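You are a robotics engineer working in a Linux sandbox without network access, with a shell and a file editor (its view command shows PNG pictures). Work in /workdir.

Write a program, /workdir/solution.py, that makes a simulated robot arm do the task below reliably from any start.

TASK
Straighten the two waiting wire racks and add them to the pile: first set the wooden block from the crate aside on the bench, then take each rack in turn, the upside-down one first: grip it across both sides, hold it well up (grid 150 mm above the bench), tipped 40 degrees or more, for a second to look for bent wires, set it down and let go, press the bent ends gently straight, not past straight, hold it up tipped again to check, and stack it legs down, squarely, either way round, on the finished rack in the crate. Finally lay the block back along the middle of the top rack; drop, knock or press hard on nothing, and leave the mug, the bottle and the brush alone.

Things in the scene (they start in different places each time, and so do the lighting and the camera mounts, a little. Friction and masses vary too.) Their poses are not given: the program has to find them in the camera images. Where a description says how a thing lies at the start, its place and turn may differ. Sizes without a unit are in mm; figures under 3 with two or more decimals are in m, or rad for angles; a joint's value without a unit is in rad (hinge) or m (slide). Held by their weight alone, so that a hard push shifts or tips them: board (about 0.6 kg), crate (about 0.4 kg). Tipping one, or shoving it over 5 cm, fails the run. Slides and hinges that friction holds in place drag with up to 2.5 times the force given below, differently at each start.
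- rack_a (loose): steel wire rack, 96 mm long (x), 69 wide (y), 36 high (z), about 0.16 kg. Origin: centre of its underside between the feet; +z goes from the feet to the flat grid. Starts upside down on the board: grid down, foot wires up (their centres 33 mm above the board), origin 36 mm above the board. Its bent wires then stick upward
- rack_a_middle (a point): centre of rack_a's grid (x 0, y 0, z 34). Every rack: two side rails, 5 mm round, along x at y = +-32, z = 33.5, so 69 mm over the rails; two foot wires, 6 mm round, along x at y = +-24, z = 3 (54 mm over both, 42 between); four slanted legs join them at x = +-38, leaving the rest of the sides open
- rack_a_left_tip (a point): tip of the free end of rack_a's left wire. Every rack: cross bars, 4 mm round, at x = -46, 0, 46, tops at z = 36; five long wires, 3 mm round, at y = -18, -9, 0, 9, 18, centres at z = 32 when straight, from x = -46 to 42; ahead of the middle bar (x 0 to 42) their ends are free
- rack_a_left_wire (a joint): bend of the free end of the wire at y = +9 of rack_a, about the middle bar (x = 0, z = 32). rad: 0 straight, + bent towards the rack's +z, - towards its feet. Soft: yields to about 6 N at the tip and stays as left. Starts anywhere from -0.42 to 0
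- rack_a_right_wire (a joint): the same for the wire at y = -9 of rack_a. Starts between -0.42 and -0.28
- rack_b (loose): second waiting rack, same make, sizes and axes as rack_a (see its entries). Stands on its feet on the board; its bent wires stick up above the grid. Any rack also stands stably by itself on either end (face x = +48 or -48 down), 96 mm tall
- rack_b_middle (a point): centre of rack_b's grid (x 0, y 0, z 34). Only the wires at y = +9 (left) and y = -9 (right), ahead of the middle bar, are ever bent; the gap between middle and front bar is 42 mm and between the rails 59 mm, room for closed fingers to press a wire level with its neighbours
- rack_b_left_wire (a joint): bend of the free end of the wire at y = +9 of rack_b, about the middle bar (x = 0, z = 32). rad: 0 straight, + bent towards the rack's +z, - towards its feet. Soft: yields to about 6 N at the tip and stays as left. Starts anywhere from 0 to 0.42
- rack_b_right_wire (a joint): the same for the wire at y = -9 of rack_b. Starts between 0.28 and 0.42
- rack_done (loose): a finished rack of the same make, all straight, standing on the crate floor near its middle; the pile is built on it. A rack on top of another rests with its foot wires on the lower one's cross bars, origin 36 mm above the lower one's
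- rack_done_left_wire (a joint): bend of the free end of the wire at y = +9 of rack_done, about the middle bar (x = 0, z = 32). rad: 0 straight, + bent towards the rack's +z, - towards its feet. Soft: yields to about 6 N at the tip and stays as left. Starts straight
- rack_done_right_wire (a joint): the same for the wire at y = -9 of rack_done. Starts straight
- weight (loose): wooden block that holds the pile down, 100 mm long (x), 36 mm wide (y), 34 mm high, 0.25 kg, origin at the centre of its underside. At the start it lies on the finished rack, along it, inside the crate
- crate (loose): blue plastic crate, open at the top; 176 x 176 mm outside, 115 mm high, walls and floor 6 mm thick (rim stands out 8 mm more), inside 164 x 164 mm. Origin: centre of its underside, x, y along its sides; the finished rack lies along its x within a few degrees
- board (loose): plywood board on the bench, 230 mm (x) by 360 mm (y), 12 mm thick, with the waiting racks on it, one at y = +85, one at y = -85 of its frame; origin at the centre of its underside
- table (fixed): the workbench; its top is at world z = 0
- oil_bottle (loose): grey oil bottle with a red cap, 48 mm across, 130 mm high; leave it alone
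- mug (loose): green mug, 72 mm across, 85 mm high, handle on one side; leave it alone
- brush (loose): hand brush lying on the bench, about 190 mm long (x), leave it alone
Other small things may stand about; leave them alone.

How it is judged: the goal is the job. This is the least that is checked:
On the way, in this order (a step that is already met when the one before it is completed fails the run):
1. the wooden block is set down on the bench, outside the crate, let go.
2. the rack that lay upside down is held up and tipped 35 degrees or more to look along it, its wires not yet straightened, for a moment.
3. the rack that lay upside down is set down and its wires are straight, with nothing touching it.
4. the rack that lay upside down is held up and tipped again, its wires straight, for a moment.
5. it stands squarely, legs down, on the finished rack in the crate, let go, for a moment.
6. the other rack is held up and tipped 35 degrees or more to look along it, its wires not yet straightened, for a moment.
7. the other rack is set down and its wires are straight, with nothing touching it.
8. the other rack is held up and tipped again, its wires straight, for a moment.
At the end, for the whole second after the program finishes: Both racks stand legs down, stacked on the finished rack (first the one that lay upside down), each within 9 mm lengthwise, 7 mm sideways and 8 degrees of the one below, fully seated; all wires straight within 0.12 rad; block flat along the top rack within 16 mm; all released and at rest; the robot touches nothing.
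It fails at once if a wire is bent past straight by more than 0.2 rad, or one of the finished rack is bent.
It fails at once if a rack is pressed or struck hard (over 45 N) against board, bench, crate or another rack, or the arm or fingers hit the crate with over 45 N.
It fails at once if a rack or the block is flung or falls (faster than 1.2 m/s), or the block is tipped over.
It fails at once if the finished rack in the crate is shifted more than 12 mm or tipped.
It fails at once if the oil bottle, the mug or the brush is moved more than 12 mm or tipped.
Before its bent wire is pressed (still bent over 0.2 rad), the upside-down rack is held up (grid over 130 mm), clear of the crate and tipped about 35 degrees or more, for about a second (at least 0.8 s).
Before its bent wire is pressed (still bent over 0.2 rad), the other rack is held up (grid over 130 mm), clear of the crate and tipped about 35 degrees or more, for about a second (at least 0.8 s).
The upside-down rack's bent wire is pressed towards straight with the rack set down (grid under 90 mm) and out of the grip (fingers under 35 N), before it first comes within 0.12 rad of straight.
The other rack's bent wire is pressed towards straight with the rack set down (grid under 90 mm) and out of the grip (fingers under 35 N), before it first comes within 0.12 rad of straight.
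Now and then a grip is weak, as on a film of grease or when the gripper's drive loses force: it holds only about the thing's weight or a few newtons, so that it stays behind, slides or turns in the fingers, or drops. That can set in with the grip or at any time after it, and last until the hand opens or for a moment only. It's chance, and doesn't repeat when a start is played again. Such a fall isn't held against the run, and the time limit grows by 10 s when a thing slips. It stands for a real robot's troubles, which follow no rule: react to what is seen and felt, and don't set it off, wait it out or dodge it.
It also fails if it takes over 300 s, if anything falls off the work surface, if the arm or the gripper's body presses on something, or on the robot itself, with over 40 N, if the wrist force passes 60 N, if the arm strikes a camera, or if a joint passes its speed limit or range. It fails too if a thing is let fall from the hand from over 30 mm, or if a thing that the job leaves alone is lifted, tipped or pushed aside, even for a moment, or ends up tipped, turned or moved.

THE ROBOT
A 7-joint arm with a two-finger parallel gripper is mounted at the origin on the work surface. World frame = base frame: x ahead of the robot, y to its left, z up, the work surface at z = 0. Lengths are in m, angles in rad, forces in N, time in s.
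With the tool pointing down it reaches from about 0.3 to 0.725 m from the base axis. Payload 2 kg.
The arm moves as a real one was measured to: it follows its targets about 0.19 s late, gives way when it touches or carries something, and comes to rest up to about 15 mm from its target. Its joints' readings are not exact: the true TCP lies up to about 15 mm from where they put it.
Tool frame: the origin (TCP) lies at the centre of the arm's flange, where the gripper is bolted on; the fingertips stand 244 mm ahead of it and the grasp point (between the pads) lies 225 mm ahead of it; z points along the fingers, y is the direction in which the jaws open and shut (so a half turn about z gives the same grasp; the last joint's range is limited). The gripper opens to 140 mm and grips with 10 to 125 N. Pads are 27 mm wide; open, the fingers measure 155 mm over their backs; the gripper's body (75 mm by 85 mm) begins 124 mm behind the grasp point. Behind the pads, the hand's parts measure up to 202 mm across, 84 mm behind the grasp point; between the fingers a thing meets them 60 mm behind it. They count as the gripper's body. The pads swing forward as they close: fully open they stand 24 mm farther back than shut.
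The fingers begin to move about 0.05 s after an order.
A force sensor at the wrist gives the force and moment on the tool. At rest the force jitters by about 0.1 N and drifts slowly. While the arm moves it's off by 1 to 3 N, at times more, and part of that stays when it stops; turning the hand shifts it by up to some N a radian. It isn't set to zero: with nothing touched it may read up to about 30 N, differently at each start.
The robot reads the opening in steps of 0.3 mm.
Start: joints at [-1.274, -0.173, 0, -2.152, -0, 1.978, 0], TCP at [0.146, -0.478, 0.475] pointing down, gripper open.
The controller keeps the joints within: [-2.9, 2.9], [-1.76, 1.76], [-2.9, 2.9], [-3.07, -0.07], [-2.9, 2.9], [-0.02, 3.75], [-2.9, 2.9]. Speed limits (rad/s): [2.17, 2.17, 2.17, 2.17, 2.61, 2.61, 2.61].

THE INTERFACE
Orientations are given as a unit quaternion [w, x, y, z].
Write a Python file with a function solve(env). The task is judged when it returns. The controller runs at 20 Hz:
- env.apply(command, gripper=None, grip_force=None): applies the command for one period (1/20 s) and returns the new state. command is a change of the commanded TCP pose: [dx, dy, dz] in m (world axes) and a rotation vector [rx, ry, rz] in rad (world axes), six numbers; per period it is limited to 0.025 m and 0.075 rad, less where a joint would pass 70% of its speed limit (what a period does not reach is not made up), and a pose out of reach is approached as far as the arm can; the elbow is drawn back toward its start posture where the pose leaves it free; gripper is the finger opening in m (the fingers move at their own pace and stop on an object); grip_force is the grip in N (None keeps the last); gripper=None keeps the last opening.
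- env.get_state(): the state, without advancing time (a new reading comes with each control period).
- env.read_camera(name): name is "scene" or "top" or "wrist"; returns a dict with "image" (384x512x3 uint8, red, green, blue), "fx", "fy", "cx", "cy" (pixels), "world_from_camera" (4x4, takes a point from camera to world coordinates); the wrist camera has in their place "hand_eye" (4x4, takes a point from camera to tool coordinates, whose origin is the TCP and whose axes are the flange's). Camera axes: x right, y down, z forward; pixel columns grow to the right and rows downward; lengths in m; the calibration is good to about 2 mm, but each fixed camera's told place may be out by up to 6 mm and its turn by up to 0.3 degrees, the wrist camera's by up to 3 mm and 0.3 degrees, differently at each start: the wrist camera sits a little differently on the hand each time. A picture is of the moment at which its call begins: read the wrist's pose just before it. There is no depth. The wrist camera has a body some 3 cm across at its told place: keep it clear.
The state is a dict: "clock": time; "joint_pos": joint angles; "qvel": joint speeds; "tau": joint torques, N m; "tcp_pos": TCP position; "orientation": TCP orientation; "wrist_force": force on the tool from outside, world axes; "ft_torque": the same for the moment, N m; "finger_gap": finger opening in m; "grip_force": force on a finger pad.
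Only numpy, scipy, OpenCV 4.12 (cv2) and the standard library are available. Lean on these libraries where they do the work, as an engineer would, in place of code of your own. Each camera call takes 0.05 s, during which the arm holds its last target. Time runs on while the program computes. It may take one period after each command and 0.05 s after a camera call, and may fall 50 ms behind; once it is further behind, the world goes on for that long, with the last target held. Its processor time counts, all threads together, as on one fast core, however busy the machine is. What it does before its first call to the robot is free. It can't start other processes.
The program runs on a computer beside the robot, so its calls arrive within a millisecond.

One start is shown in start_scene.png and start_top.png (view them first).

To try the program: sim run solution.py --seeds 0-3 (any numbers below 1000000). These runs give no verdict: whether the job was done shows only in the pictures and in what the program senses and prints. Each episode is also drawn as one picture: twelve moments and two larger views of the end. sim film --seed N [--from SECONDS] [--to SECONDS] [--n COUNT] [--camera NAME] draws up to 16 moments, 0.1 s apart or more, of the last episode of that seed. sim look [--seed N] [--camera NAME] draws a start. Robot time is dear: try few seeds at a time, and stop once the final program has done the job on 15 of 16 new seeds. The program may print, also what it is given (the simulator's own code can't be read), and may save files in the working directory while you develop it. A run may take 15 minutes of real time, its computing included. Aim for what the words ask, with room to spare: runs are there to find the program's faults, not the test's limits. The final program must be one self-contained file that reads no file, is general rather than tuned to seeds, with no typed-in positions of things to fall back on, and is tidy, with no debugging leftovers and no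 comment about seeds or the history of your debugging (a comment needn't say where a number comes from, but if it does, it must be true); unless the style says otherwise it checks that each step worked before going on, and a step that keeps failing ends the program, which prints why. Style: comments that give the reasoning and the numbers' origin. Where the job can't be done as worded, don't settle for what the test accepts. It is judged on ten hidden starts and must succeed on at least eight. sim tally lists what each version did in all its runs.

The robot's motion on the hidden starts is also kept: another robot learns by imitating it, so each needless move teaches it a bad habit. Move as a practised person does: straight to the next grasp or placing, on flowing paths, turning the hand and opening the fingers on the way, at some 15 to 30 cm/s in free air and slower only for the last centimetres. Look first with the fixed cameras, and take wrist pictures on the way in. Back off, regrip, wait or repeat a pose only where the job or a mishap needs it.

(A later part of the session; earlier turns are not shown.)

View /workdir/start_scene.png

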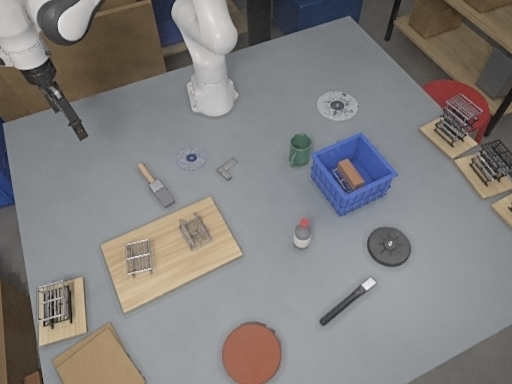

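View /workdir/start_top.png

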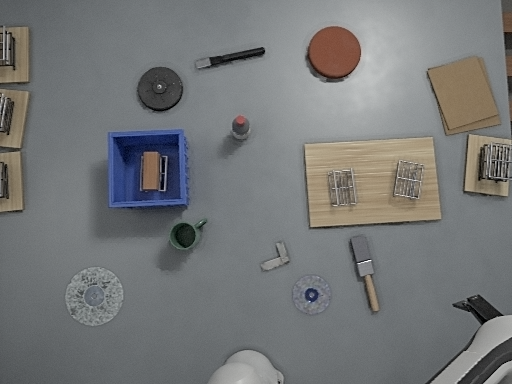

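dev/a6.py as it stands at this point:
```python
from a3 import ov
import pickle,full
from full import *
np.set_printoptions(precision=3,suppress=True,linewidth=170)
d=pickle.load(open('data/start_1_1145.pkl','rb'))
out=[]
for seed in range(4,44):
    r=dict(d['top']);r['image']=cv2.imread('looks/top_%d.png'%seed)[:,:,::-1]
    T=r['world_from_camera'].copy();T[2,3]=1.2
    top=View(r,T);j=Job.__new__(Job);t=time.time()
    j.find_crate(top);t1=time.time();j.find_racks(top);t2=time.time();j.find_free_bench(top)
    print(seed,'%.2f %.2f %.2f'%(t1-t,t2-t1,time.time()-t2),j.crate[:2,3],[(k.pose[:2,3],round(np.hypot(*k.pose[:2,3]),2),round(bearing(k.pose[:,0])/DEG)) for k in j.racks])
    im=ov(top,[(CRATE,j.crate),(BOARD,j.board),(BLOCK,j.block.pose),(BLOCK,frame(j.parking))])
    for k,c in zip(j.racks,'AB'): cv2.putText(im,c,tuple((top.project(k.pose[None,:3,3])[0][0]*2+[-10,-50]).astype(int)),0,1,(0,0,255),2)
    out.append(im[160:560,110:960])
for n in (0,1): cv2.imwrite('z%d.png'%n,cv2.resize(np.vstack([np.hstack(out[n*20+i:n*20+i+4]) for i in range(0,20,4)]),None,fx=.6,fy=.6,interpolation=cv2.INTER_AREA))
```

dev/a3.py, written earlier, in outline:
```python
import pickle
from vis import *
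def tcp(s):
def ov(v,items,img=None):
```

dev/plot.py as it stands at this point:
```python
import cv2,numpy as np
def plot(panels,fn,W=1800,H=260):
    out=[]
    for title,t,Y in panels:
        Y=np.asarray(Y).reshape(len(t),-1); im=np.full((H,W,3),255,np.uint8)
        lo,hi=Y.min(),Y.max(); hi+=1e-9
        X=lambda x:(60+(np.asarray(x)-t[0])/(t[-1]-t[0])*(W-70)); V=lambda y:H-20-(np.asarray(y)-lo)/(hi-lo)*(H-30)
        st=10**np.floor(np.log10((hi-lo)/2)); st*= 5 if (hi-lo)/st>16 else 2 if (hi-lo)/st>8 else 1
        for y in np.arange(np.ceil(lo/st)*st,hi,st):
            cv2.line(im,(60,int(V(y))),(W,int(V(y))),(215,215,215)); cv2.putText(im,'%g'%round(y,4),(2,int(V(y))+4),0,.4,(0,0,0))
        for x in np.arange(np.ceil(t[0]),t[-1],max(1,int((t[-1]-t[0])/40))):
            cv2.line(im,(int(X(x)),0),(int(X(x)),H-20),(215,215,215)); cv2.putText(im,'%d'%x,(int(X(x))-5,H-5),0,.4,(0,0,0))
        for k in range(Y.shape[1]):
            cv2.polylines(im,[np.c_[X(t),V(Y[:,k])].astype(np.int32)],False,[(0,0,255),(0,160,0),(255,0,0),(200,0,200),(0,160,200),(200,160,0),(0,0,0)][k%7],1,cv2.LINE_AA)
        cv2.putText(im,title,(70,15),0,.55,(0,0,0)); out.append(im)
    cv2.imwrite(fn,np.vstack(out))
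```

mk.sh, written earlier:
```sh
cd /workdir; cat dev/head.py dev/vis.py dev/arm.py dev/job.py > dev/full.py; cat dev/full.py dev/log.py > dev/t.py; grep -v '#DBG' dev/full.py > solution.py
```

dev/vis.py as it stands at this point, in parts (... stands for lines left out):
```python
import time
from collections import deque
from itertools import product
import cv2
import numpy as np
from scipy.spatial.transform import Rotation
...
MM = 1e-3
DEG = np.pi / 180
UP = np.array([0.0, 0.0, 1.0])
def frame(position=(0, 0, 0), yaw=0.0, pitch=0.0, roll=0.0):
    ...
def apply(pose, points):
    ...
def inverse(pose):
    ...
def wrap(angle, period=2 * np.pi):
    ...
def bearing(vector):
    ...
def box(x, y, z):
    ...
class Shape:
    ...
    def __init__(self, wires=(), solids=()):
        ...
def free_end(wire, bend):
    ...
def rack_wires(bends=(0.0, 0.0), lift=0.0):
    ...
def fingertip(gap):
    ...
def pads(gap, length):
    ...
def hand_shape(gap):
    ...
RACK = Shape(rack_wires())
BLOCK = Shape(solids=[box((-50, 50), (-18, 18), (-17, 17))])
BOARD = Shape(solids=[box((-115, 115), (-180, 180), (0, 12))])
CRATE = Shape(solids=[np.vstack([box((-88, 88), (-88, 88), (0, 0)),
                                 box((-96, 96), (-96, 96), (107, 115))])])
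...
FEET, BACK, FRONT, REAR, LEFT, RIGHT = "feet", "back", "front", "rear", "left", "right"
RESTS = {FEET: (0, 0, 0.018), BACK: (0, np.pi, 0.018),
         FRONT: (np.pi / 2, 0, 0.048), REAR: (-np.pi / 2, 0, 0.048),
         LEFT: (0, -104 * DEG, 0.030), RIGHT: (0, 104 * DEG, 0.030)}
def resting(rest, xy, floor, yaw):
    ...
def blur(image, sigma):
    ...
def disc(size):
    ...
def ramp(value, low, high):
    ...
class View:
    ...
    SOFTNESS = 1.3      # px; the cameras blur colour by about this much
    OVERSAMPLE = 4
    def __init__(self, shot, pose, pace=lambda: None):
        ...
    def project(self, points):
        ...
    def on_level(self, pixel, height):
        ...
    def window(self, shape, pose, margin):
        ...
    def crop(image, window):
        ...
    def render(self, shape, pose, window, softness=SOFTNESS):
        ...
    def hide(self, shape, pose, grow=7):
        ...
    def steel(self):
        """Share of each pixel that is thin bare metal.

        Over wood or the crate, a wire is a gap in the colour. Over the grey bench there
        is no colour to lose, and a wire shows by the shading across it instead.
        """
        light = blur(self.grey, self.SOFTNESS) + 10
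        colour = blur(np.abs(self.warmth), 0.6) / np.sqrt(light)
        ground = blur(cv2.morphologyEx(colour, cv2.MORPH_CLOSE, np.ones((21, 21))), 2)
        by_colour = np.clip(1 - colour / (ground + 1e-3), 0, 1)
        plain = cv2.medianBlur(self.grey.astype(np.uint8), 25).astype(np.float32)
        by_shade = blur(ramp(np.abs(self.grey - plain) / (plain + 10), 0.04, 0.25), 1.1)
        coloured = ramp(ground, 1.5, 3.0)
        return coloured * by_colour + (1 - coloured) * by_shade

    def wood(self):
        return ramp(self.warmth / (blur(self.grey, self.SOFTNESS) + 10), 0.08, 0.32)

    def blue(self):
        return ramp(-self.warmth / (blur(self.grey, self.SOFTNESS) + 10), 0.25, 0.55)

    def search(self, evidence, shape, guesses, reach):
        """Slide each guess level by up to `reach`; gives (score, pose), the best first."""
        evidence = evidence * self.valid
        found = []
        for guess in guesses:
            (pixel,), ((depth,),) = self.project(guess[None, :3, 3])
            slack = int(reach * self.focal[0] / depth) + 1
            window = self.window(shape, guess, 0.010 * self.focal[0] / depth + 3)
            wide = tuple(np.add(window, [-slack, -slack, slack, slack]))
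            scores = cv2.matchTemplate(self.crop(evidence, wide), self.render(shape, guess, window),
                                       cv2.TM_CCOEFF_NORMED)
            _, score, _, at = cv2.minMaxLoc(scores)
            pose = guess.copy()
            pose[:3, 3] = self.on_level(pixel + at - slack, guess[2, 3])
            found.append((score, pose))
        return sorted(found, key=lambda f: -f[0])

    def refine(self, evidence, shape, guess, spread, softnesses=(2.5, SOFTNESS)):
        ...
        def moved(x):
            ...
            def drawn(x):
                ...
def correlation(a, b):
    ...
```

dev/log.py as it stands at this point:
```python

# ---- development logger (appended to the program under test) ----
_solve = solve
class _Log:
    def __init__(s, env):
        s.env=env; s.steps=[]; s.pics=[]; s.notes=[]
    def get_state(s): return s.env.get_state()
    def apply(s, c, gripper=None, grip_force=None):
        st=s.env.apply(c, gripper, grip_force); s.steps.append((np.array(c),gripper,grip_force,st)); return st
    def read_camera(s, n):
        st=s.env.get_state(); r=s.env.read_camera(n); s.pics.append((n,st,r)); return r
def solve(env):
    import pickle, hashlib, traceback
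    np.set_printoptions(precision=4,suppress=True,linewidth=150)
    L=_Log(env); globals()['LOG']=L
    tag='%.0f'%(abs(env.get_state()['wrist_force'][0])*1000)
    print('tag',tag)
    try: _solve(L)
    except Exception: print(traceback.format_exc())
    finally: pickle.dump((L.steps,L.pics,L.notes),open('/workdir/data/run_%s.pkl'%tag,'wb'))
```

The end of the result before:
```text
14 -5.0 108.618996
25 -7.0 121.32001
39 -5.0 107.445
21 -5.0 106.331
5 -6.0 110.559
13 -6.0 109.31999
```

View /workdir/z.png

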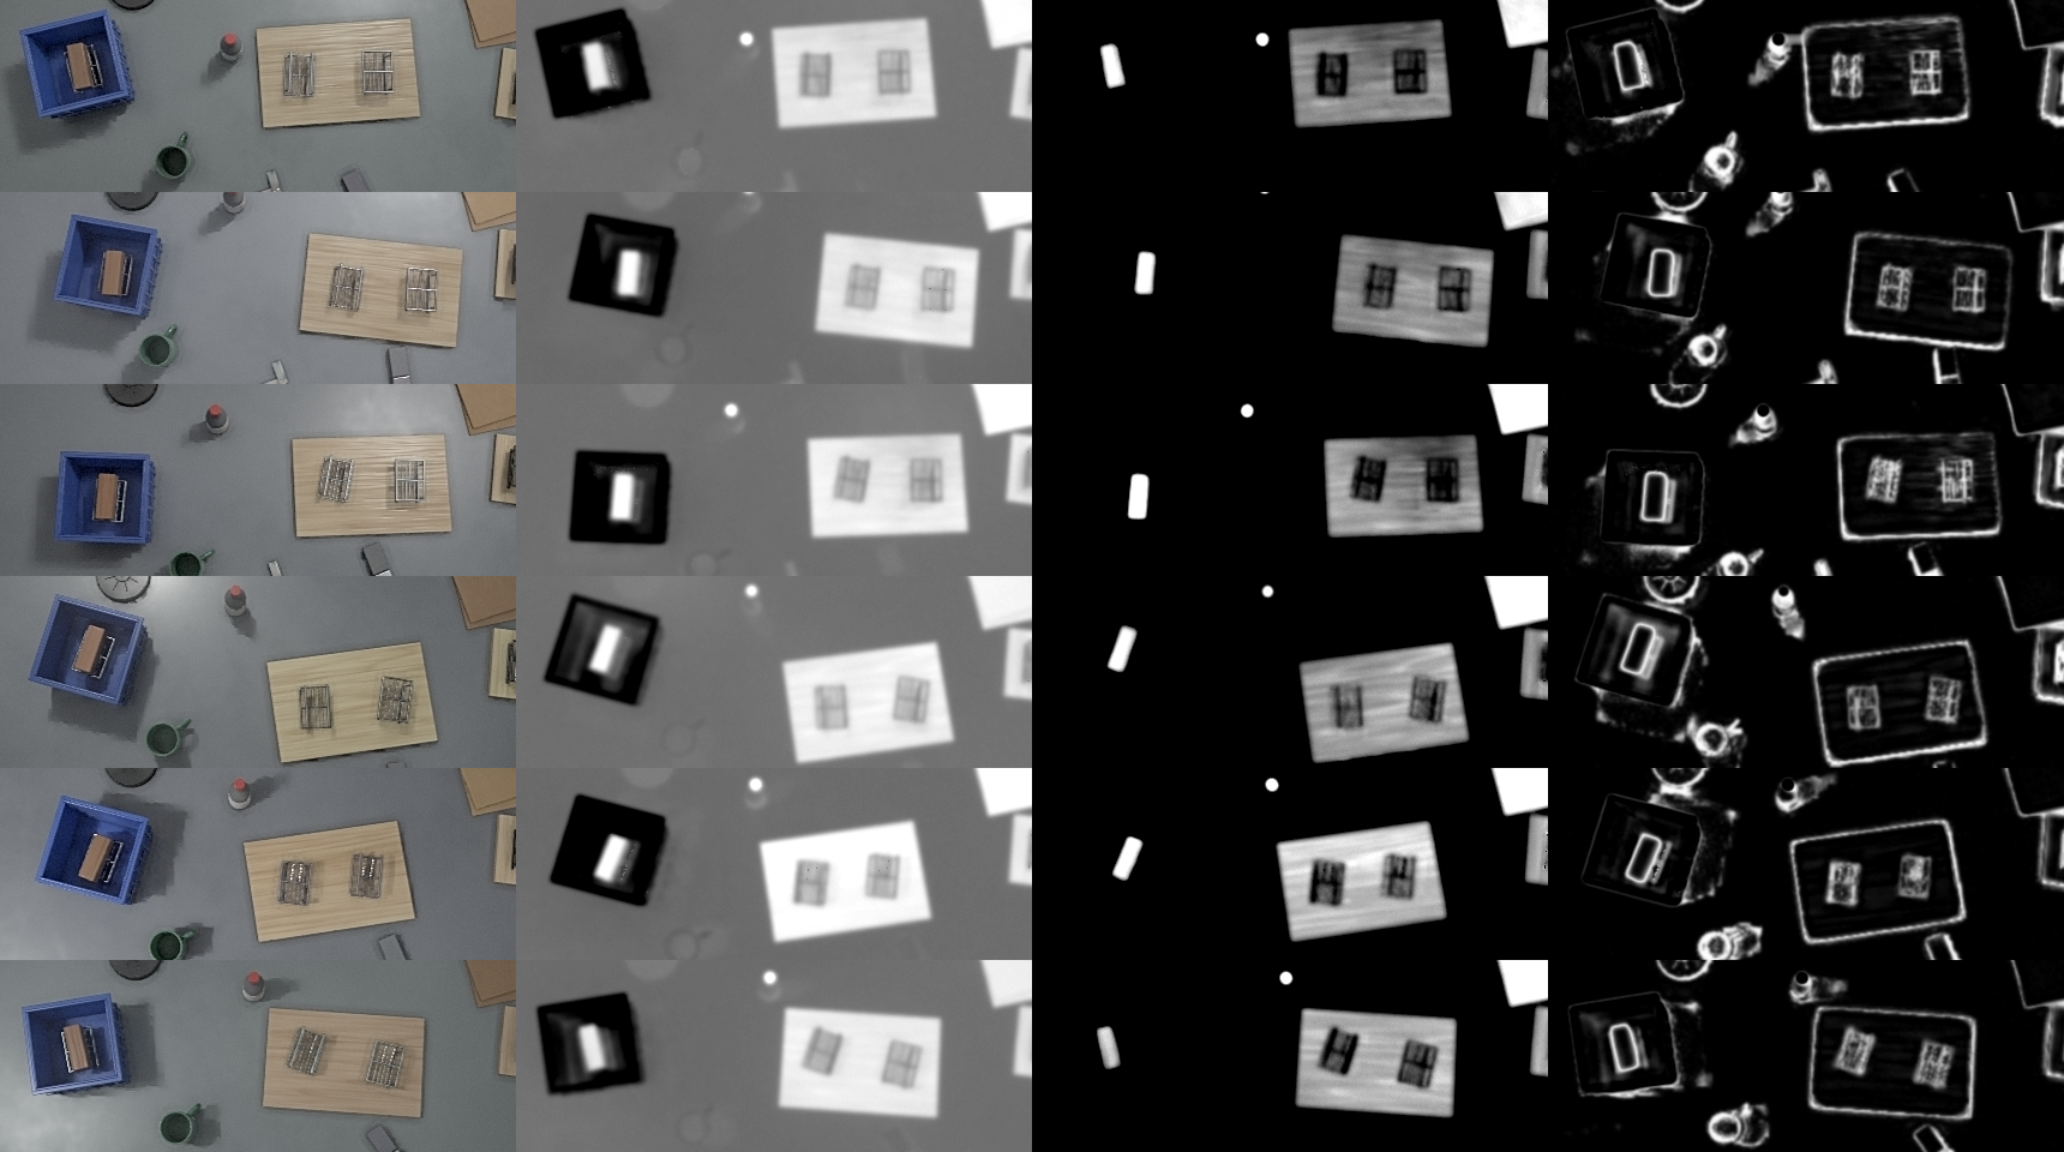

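```bash
cd /workdir; python3 - <<'E'
s=open('dev/vis.py').read()
a=s.index('    def wood(self)');b=s.index('    def search')
s=s[:a]+'''    def patch(self, colour, threshold):
        """Where a colour passes a threshold, with each edge put half way up its own step."""
        near = np.ones((7, 7), np.uint8)
        low, high = cv2.erode(colour, near), cv2.dilate(colour, near)
        edge = (low < threshold) & (high > threshold + 8)
        return np.where(edge, (colour - low) / (high - low + 1e-3), colour > threshold).astype(np.float32)

    def wood(self):
        return self.patch(self.warmth, 14)

    def blue(self):
        return self.patch(-self.warmth, 24)

'''+s[b:]
s=s.replace("ramp(ground, 1.5, 3.0)","ramp(ground, 1.2, 1.9)")
open('dev/vis.py','w').write(s)
E
sh dev/mk.sh; python3 dev/a6.py | paste - - - | sed 's/array//g;s/np.float64//g' | cut -c1-120
sim run dev/t.py --seeds 0
```

```text
top [[0.723, 0.848], [0.609, 0.551]]	parking [0.583 0.143 0.   ] 0.1119599529525422	4 0.07 0.16 0.02 [0.611 0.346] [(([ 
top [[0.905, 0.884], [0.774, 0.825]]	parking [0.495 0.07  0.   ] 0.09006263746288683	5 0.07 0.19 0.03 [0.562 0.312] [(([
top [[0.883, 0.82], [0.792, 0.888]]	parking [0.55  0.022 0.   ] 0.11336914425289668	6 0.07 0.20 0.03 [0.586 0.272] [(([ 
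top [[0.943, 0.895], [0.643, 0.844]]	parking [ 0.509 -0.031  0.   ] 0.11067491953808652	7 0.07 0.20 0.03 [0.511 0.327] [
top [[0.801, 0.873], [0.862, 0.713]]	parking [0.519 0.031 0.   ] 0.11735029908121493	8 0.07 0.20 0.03 [0.542 0.326] [(([
top [[0.843, 0.909], [0.819, 0.825]]	parking [0.377 0.281 0.   ] 0.11130078203461692	9 0.07 0.21 0.03 [0.578 0.297] [(([
top [[0.928, 0.899], [0.813, 0.894]]	parking [0.54  0.011 0.   ] 0.11877844515548368	10 0.07 0.19 0.03 [0.6   0.306] [((
top [[0.777, 0.794], [0.806, 0.871]]	parking [0.53  0.011 0.   ] 0.1103760338268664	11 0.07 0.19 0.02 [0.463 0.263] [(([
top [[0.935, 0.874], [0.795, 0.877]]	parking [0.523 0.084 0.   ] 0.11029542413215612	12 0.07 0.18 0.02 [0.55  0.371] [((
top [[0.857, 0.901], [0.904, 0.849]]	parking [0.546 0.066 0.   ] 0.11270054982419088	13 0.07 0.19 0.03 [0.56  0.354] [((
top [[0.897, 0.93], [0.894, 0.8]]	parking [0.651 0.159 0.   ] 0.0943786890729183	14 0.07 0.22 0.02 [0.607 0.348] [(([ 0.
top [[0.853, 0.786], [0.841, 0.926]]	parking [0.541 0.098 0.   ] 0.11538178376546121	15 0.07 0.14 0.02 [0.511 0.347] [((
top [[0.788, 0.859], [0.883, 0.811]]	parking [0.551 0.147 0.   ] 0.11276256145873437	16 0.06 0.18 0.02 [0.468 0.352] [((
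top [[0.932, 0.875], [0.799, 0.938]]	parking [0.59  0.024 0.   ] 0.1154397573916224	17 0.07 0.18 0.02 [0.62  0.291] [(([
top [[0.895, 0.854], [0.795, 0.903]]	parking [0.51 0.01 0.  ] 0.14694105102066474	18 0.07 0.18 0.02 [0.531 0.279] [(([ 0
top [[0.874, 0.82], [0.855, 0.906]]	parking [0.526 0.063 0.   ] 0.11296688156022909	19 0.07 0.19 0.02 [0.484 0.295] [(([
top [[0.86, 0.905], [0.845, 0.804]]	parking [0.536 0.065 0.   ] 0.12195479093175106	20 0.06 0.18 0.02 [0.57  0.286] [(([
top [[0.8, 0.863], [0.807, 0.74]]	parking [0.536 0.065 0.   ] 0.11141052349102427	21 0.06 0.16 0.02 [0.581 0.326] [(([ 0
top [[0.798, 0.829], [0.802, 0.629]]	parking [0.548 0.044 0.   ] 0.11155044244956494	22 0.04 0.17 0.02 [0.554 0.304] [((
top [[0.891, 0.83], [0.757, 0.856]]	parking [0.505 0.071 0.   ] 0.11002427095602518	23 0.05 0.17 0.02 [0.525 0.275] [(([
top [[0.876, 0.913], [0.797, 0.726]]	parking [0.55  0.022 0.   ] 0.12715178248197959	24 0.04 0.12 0.02 [0.593 0.339] [((
top [[0.807, 0.885], [0.884, 0.71]]	parking [0.56  0.022 0.   ] 0.1194826864775131	25 0.04 0.15 0.02 [0.58  0.279] [(([ 
top [[0.907, 0.858], [0.795, 0.898]]	parking [0.56  0.022 0.   ] 0.1068357580129273	26 0.07 0.15 0.02 [0.589 0.326] [(([
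top [[0.854, 0.808], [0.787, 0.904]]	parking [ 0.549 -0.033  0.   ] 0.11155421634069061	27 0.06 0.19 0.02 [0.622 0.349] 
top [[0.876, 0.91], [0.902, 0.769]]	parking [0.566 0.127 0.   ] 0.11067241653571741	28 0.08 0.21 0.03 [0.588 0.351] [(([
top [[0.792, 0.888], [0.888, 0.791]]	parking [ 0.51 -0.02  0.  ] 0.11176584311851809	29 0.07 0.20 0.02 [0.532 0.346] [((
top [[0.78, 0.761], [0.9, 0.761]]	parking [0.525 0.074 0.   ] 0.11032157875193772	30 0.07 0.17 0.02 [0.569 0.297] [(([ 0
top [[0.624, 0.637], [0.734, 0.848]]	parking [ 0.54  -0.011  0.   ] 0.11534228287128129	31 0.06 0.17 0.02 [0.614 0.35 ] 
top [[0.912, 0.877], [0.818, 0.876]]	parking [0.559 0.034 0.   ] 0.11058508161845217	32 0.07 0.20 0.03 [0.543 0.388] [((
top [[0.79, 0.875], [0.78, 0.75]]	parking [ 0.509 -0.031  0.   ] 0.11557965906724589	33 0.07 0.20 0.02 [0.591 0.344] [((
top [[0.917, 0.82], [0.749, 0.892]]	parking [0.553 0.089 0.   ] 0.10289268271425024	34 0.07 0.22 0.03 [0.488 0.276] [(([
top [[0.831, 0.805], [0.736, 0.794]]	parking [0.52 0.01 0.  ] 0.12061558214308264	35 0.06 0.19 0.02 [0.544 0.327] [(([ 0
top [[0.779, 0.872], [0.88, 0.77]]	parking [0.523 0.084 0.   ] 0.11080419524832406	36 0.06 0.20 0.03 [0.537 0.369] [(([ 
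top [[0.806, 0.862], [0.84, 0.794]]	parking [0.516 0.062 0.   ] 0.11293478123019066	37 0.07 0.19 0.02 [0.523 0.353] [(([
top [[0.891, 0.805], [0.752, 0.852]]	parking [ 0.52  -0.021  0.   ] 0.11576753840676926	38 0.06 0.20 0.02 [0.596 0.241] 
top [[0.817, 0.903], [0.902, 0.772]]	parking [0.505 0.071 0.   ] 0.12051720441201166	39 0.07 0.20 0.02 [0.494 0.285] [((
top [[0.882, 0.784], [0.824, 0.878]]	parking [ 0.48  -0.019  0.   ] 0.11074632551138985	40 0.06 0.18 0.02 [0.494 0.323] 
top [[0.787, 0.865], [0.797, 0.677]]	parking [0.577 0.058 0.   ] 0.1286124709422433	41 0.07 0.19 0.03 [0.591 0.386] [(([
top [[0.769, 0.873], [0.844, 0.654]]	parking [0.52 0.   0.  ] 0.12842842039808394	42 0.08 0.20 0.03 [0.559 0.36 ] [(([ 0
top [[0.856, 0.75], [0.833, 0.901]]	parking [0.509 0.031 0.   ] 0.1194387500584419	43 0.07 0.21 0.03 [0.567 0.357] [(([ 
seed 0: ran (92.27 s, 0.07 s of it while the program computed)
  peaks (forces smoothed over 0.04 s; joint_speed as a share of its limit): {'wrist_N': 26.7, 'joint_speed': 0.7}
  printed:
    tag 7282
    mount 0.986 [-2.4653 -0.099   2.3076]
    top [[0.872, 0.776], [0.835, 0.892]]
    parking [ 0.5299 -0.0106  0.    ] 0.11049995512772634
       fit 0.99 lean 0.0 block 4.35 [ 4.9316 -7.9576 -2.7886] [531.0613 326.6178  56.2114]
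       fit 0.95 lean 0.6 pile 4.45 [  1.7553 -10.9963  -1.0669] [527.885  323.5791  22.9331] -17.1
       grasp err [-1.0198  0.5855  2.5803] [ 0.5136  0.3049 -0.2162] 5.80
       held 0.99 6.40 [ -7.8943   0.0382 235.5524] moved 2.8 turned 0.5 gap 34.8 f 40
       held 1.00 9.05 [ -7.9696  -0.06   235.9455] moved 0.4 turned 0.7 gap 34.8 f 39
       touch -3.3 [-0.7091 -0.1192] [-0.1433  0.1901 -0.1558] 10.65
       fit 0.96 lean 2.3 upside-down rack 13.50 [ 0.5931 -9.7004 -2.5401] [ 504.3722 -404.165    27.4599]
       grasp err [-1.3661  1.1514  1.8674] [ 0.0038  0.3436 -0.5915] 15.80
       held 0.95 16.40 [ -3.9141   0.4451 238.1073] moved 4.7 turned 2.1 gap 51.8 f 40
       held 0.65 19.40 [ -4.7288   2.841  246.8174] moved 9.1 turned 6.6 gap 50.6 f 46
       held 0.80 20.50 [ -4.0762   3.2297 242.4448] moved 4.4 turned 4.9 gap 50.6 f 46
       hold: tip 51 grid z 191 (np.int64(1), array([-0.45, -0.  ]))
       held 0.92 21.65 [ -4.6487   2.7376 240.8682] moved 1.7 turned 2.7 gap 50.6 f 46
       touch 6.6 [-2.7661  2.74  ] [ 0.2166 -0.0118  0.0407] 22.95
       fit 0.95 lean 1.1 upside-down rack 23.20 [-1.9484  1.5276 -7.3785] [ 460.4953 -387.5317   29.6473]
       wires -1 [0.25 0.1 ]
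       press: stop 2.1 first 3.1 yield 0.0 force 20.2 lat [ 0.4593 -0.0862]
       press: stop 2.3 first 3.0 yield 0.0 force 20.7 lat [-1.9902  2.0836]
       fit 0.94 lean 2.2 upside-down rack 32.10 [-2.0414  3.3676 -3.8716] [ 458.4539 -384.1641   25.7757]
       grasp err [-0.8782  2.6041 -0.8122] [ 0.1055  0.709  -0.1404] 33.90
       held 0.96 34.50 [ 11.3205   0.1964 233.5112] moved 0.9 turned 2.2 gap 52.1 f 40
       held 0.83 36.15 [ 11.1213  -0.2125 232.9389] moved 0.7 turned 1.2 gap 52.1 f 40
       held 0.83 37.20 [ 11.6552  -0.0727 233.8001] moved 1.0 turned 0.5 gap 52.1 f 40
       hold: tip 53 grid z 189 (np.int64(-1), array([-0.  ,  0.05]))
       held 0.69 38.10 [ 12.2739  -0.1715 235.2364] moved 1.6 turned 1.0 gap 52.1 f 40
       touch 5.0 [0.8648 0.9649] [ 0.8846 -0.0396  0.4149] 39.80
       fit 0.61 lean 1.0 upside-down rack 42.10 [-7.3064  5.5585 -6.9246] [ 450.1794 -380.5989   54.3897]
       grasp err [-0.3327 -1.0736  2.1312] [-0.1084  1.1216 -0.2495] 43.30
       held 0.66 44.00 [ -7.0027  -0.3445 240.0832] moved 2.9 turned 4.3 gap 66.7 f 40
       held 0.90 47.40 [ -5.0669  -0.0359 244.1906] moved 4.6 turned 2.9 gap 66.7 f 41
       fit 0.98 lean 1.5 pile 47.50 [1.2863 5.0468 4.8466] [529.1713 328.6259  27.7797] -16.7
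       held 0.79 48.05 [ -4.9462  -0.2477 242.9924] moved 1.2 turned 1.0 gap 66.7 f 41
       fit 0.96 lean 1.2 pile 48.10 [-4.181   0.2942 -1.6564] [524.9903 328.9201  26.1233] -16.8
       touch 0.5 [-0.3142  0.1943] [0.0587 0.5125 0.1192] 50.20
       fit 0.76 lean 1.3 upside-down rack 50.90 [ 0.9048 -0.3396 -2.144 ] [526.7499 328.4183  60.4835]
       fit 0.96 lean 2.8 standing rack 53.70 [-1.5237 -6.9676 -1.292 ] [ 480.0534 -233.332    28.708 ]
       grasp err [-2.3051  0.4422  1.2359] [-0.2195  0.534  -0.2578] 55.70
       held 0.95 56.35 [  0.4295   0.4127 239.4139] moved 2.2 turned 1.6 gap 66.7 f 41
       held 0.95 58.30 [  0.3441   0.2434 238.916 ] moved 0.5 turned 0.4 gap 66.7 f 41
       held 0.93 59.35 [  0.2304   0.2067 238.6861] moved 0.3 turned 0.3 gap 66.7 f 41
       hold: tip 51 grid z 211 (np.int64(1), array([0.1 , 0.35]))
       held 0.95 60.50 [  0.3912   0.2035 239.0377] moved 0.4 turned 0.2 gap 66.7 f 41
       touch 0.5 [-3.2034  0.492 ] [-0.3128  0.1816 -0.0304] 61.90
       fit 0.94 lean 1.5 standing rack 62.20 [ 0.2022  0.4597 -0.7879] [ 512.8225 -239.0612   30.555 ]
       wires 1 [0.1  0.35]
       press: stop 0.7 first 17.5 yield 24.5 force 25.2 lat [8.4817 2.2587]
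       press: stop 1.0 first 2.4 yield 0.0 force 20.1 lat [ 0.5538 -0.2989]
       fit 0.97 lean 1.5 standing rack 71.15 [-4.239   3.2908 -0.8321] [ 508.5835 -235.7704   29.7229]
       grasp err [-0.585  -1.9686  2.1165] [-0.2885 -0.1286 -0.0685] 72.45
       held 0.93 73.10 [ -8.7189   0.2005 240.5258] moved 0.9 turned 2.1 gap 66.7 f 41
       held 0.96 74.75 [ -9.3229   0.0767 239.5616] moved 1.1 turned 0.5 gap 66.7 f 41
       held 0.96 75.80 [ -9.3138   0.0964 239.6055] moved 0.0 turned 0.1 gap 66.7 f 41
       hold: tip 52 grid z 214 (np.int64(1), array([0.15, 0.35]))
       held 0.80 78.15 [ -9.3138   0.1563 239.2514] moved 0.4 turned 0.1 gap 66.7 f 41
       fit 0.94 lean 1.1 pile 78.25 [ 1.4441 -5.9845 -0.8694] [527.2892 322.7734  61.7582] 162.4
       held 0.69 78.85 [ -9.225    0.2445 240.7612] moved 1.5 turned 1.5 gap 66.7 f 41
       fit 0.62 lean 3.6 pile 78.90 [-4.0483 -2.3379  2.1271] [523.2409 320.4355  63.8853] 164.6
       touch -2.7 [-2.8164 -0.1855] [ 0.0814  0.3751 -0.3345] 80.60
       fit 0.64 lean 1.1 standing rack 81.30 [-1.9319  0.0316  1.3984] [524.301  320.8538  98.6077]
       fit 1.00 lean 0.0 block 83.35 [ 1.0933 -4.0016 -2.4478] [531.7386 -14.3422  10.7974]
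       grasp err [ 1.9976 -0.0514  1.7633] [-0.0815 -0.0096 -0.023 ] 84.50
       held 1.00 85.10 [ -4.5686   0.7861 233.3163] moved 3.0 turned 2.1 gap 34.8 f 42
       held 0.99 86.95 [ -4.4126   0.8169 233.4653] moved 0.2 turned 0.6 gap 34.8 f 41
       fit 0.76 lean 3.5 pile 87.10 [-3.289  -9.6671 -6.1539] [522.9439 311.1551  91.0553] -16.4
       held 0.99 87.65 [ -4.6844   0.8116 233.1631] moved 0.4 turned 0.9 gap 34.8 f 41
       fit 0.84 lean 2.2 pile 87.80 [12.286   2.2472  8.4229] [535.2299 313.4023  99.4783] -18.5
       touch 2.6 [-2.1245  0.0002] [0.1919 0.3836 0.41  ] 89.65
       fit 0.95 lean 0.0 block 90.80 [ 0.295   7.8998 -2.7563] [538.08   321.3839 134.3101]
seed 0 drawn, picture: /workdir/pics/film_4_0.png
1 run
```

View /workdir/pics/film_4_0.png

```bash
cd /workdir; cat > dev/notes.py <<'E'
import sys,pickle
from a3 import ov,tcp
from full import *
S,P,N=pickle.load(open('data/run_%s.pkl'%sys.argv[1],'rb'))
t0,t1=(float(sys.argv[2]),float(sys.argv[3])) if len(sys.argv)>2 else (0,999)
draw=len(sys.argv)<5
out=[]
for i,name,cam,pose,score in N:
    n,s,r=P[i]
    if not t0<=s['clock']<=t1 or n!='wrist': continue
    v=View(r,cam); im=ov(v,[(BLOCK if 'block' in name else RACK,pose)] if draw else [])[120:720,170:730].copy()
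    cv2.putText(im,'%.1f %s %.2f'%(s['clock'],name[:14],score),(5,30),0,1,(0,255,255),2); out.append(im)
k=4 if len(out)<=12 else 6 if len(out)<=30 else 8
while len(out)%k: out.append(out[0]*0)
im=np.vstack([np.hstack(out[i:i+k]) for i in range(0,len(out),k)])
cv2.imwrite('z.png',cv2.resize(im,None,fx=2000/im.shape[1],fy=2000/im.shape[1],interpolation=cv2.INTER_AREA))
E
cat > dev/tr.py <<'E'
import sys,pickle,numpy as np
from plot import plot
from scipy.spatial.transform import Rotation as Rot
S,P,_=pickle.load(open('data/run_%s.pkl'%sys.argv[1],'rb'))
t0,t1=(float(sys.argv[2]),float(sys.argv[3])) if len(sys.argv)>2 else (0,999)
S=[s for s in S if t0<=s[3]['clock']<=t1]
t=np.array([s[3]['clock'] for s in S]);g=lambda k:np.array([s[3][k] for s in S])
p=g('tcp_pos')+Rot.from_quat(g('orientation'),scalar_first=True).apply([0,0,.225])
v=np.diff(p,axis=0)/np.diff(t)[:,None]
F=g('wrist_force');F=F-np.median(F,0)
pl=[('v',t[1:],np.c_[v,np.linalg.norm(v,axis=1)]),('z',t,p[:,2]*1e3),('F',t,F),('gap mm, grip N',t,np.c_[g('finger_gap')*1e3,g('grip_force')]),('q',t,g('joint_pos')),('qv',t,g('qvel'))]
if len(S[0])>4: pl.insert(2,('err',t,np.clip([s[4][:3]*1e3 for s in S],-12,12)))
plot(pl,'y.png',W=2000,H=270)
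E
python3 dev/notes.py 7282; python3 dev/tr.py 7282
```

View /workdir/z.png

View /workdir/y.png

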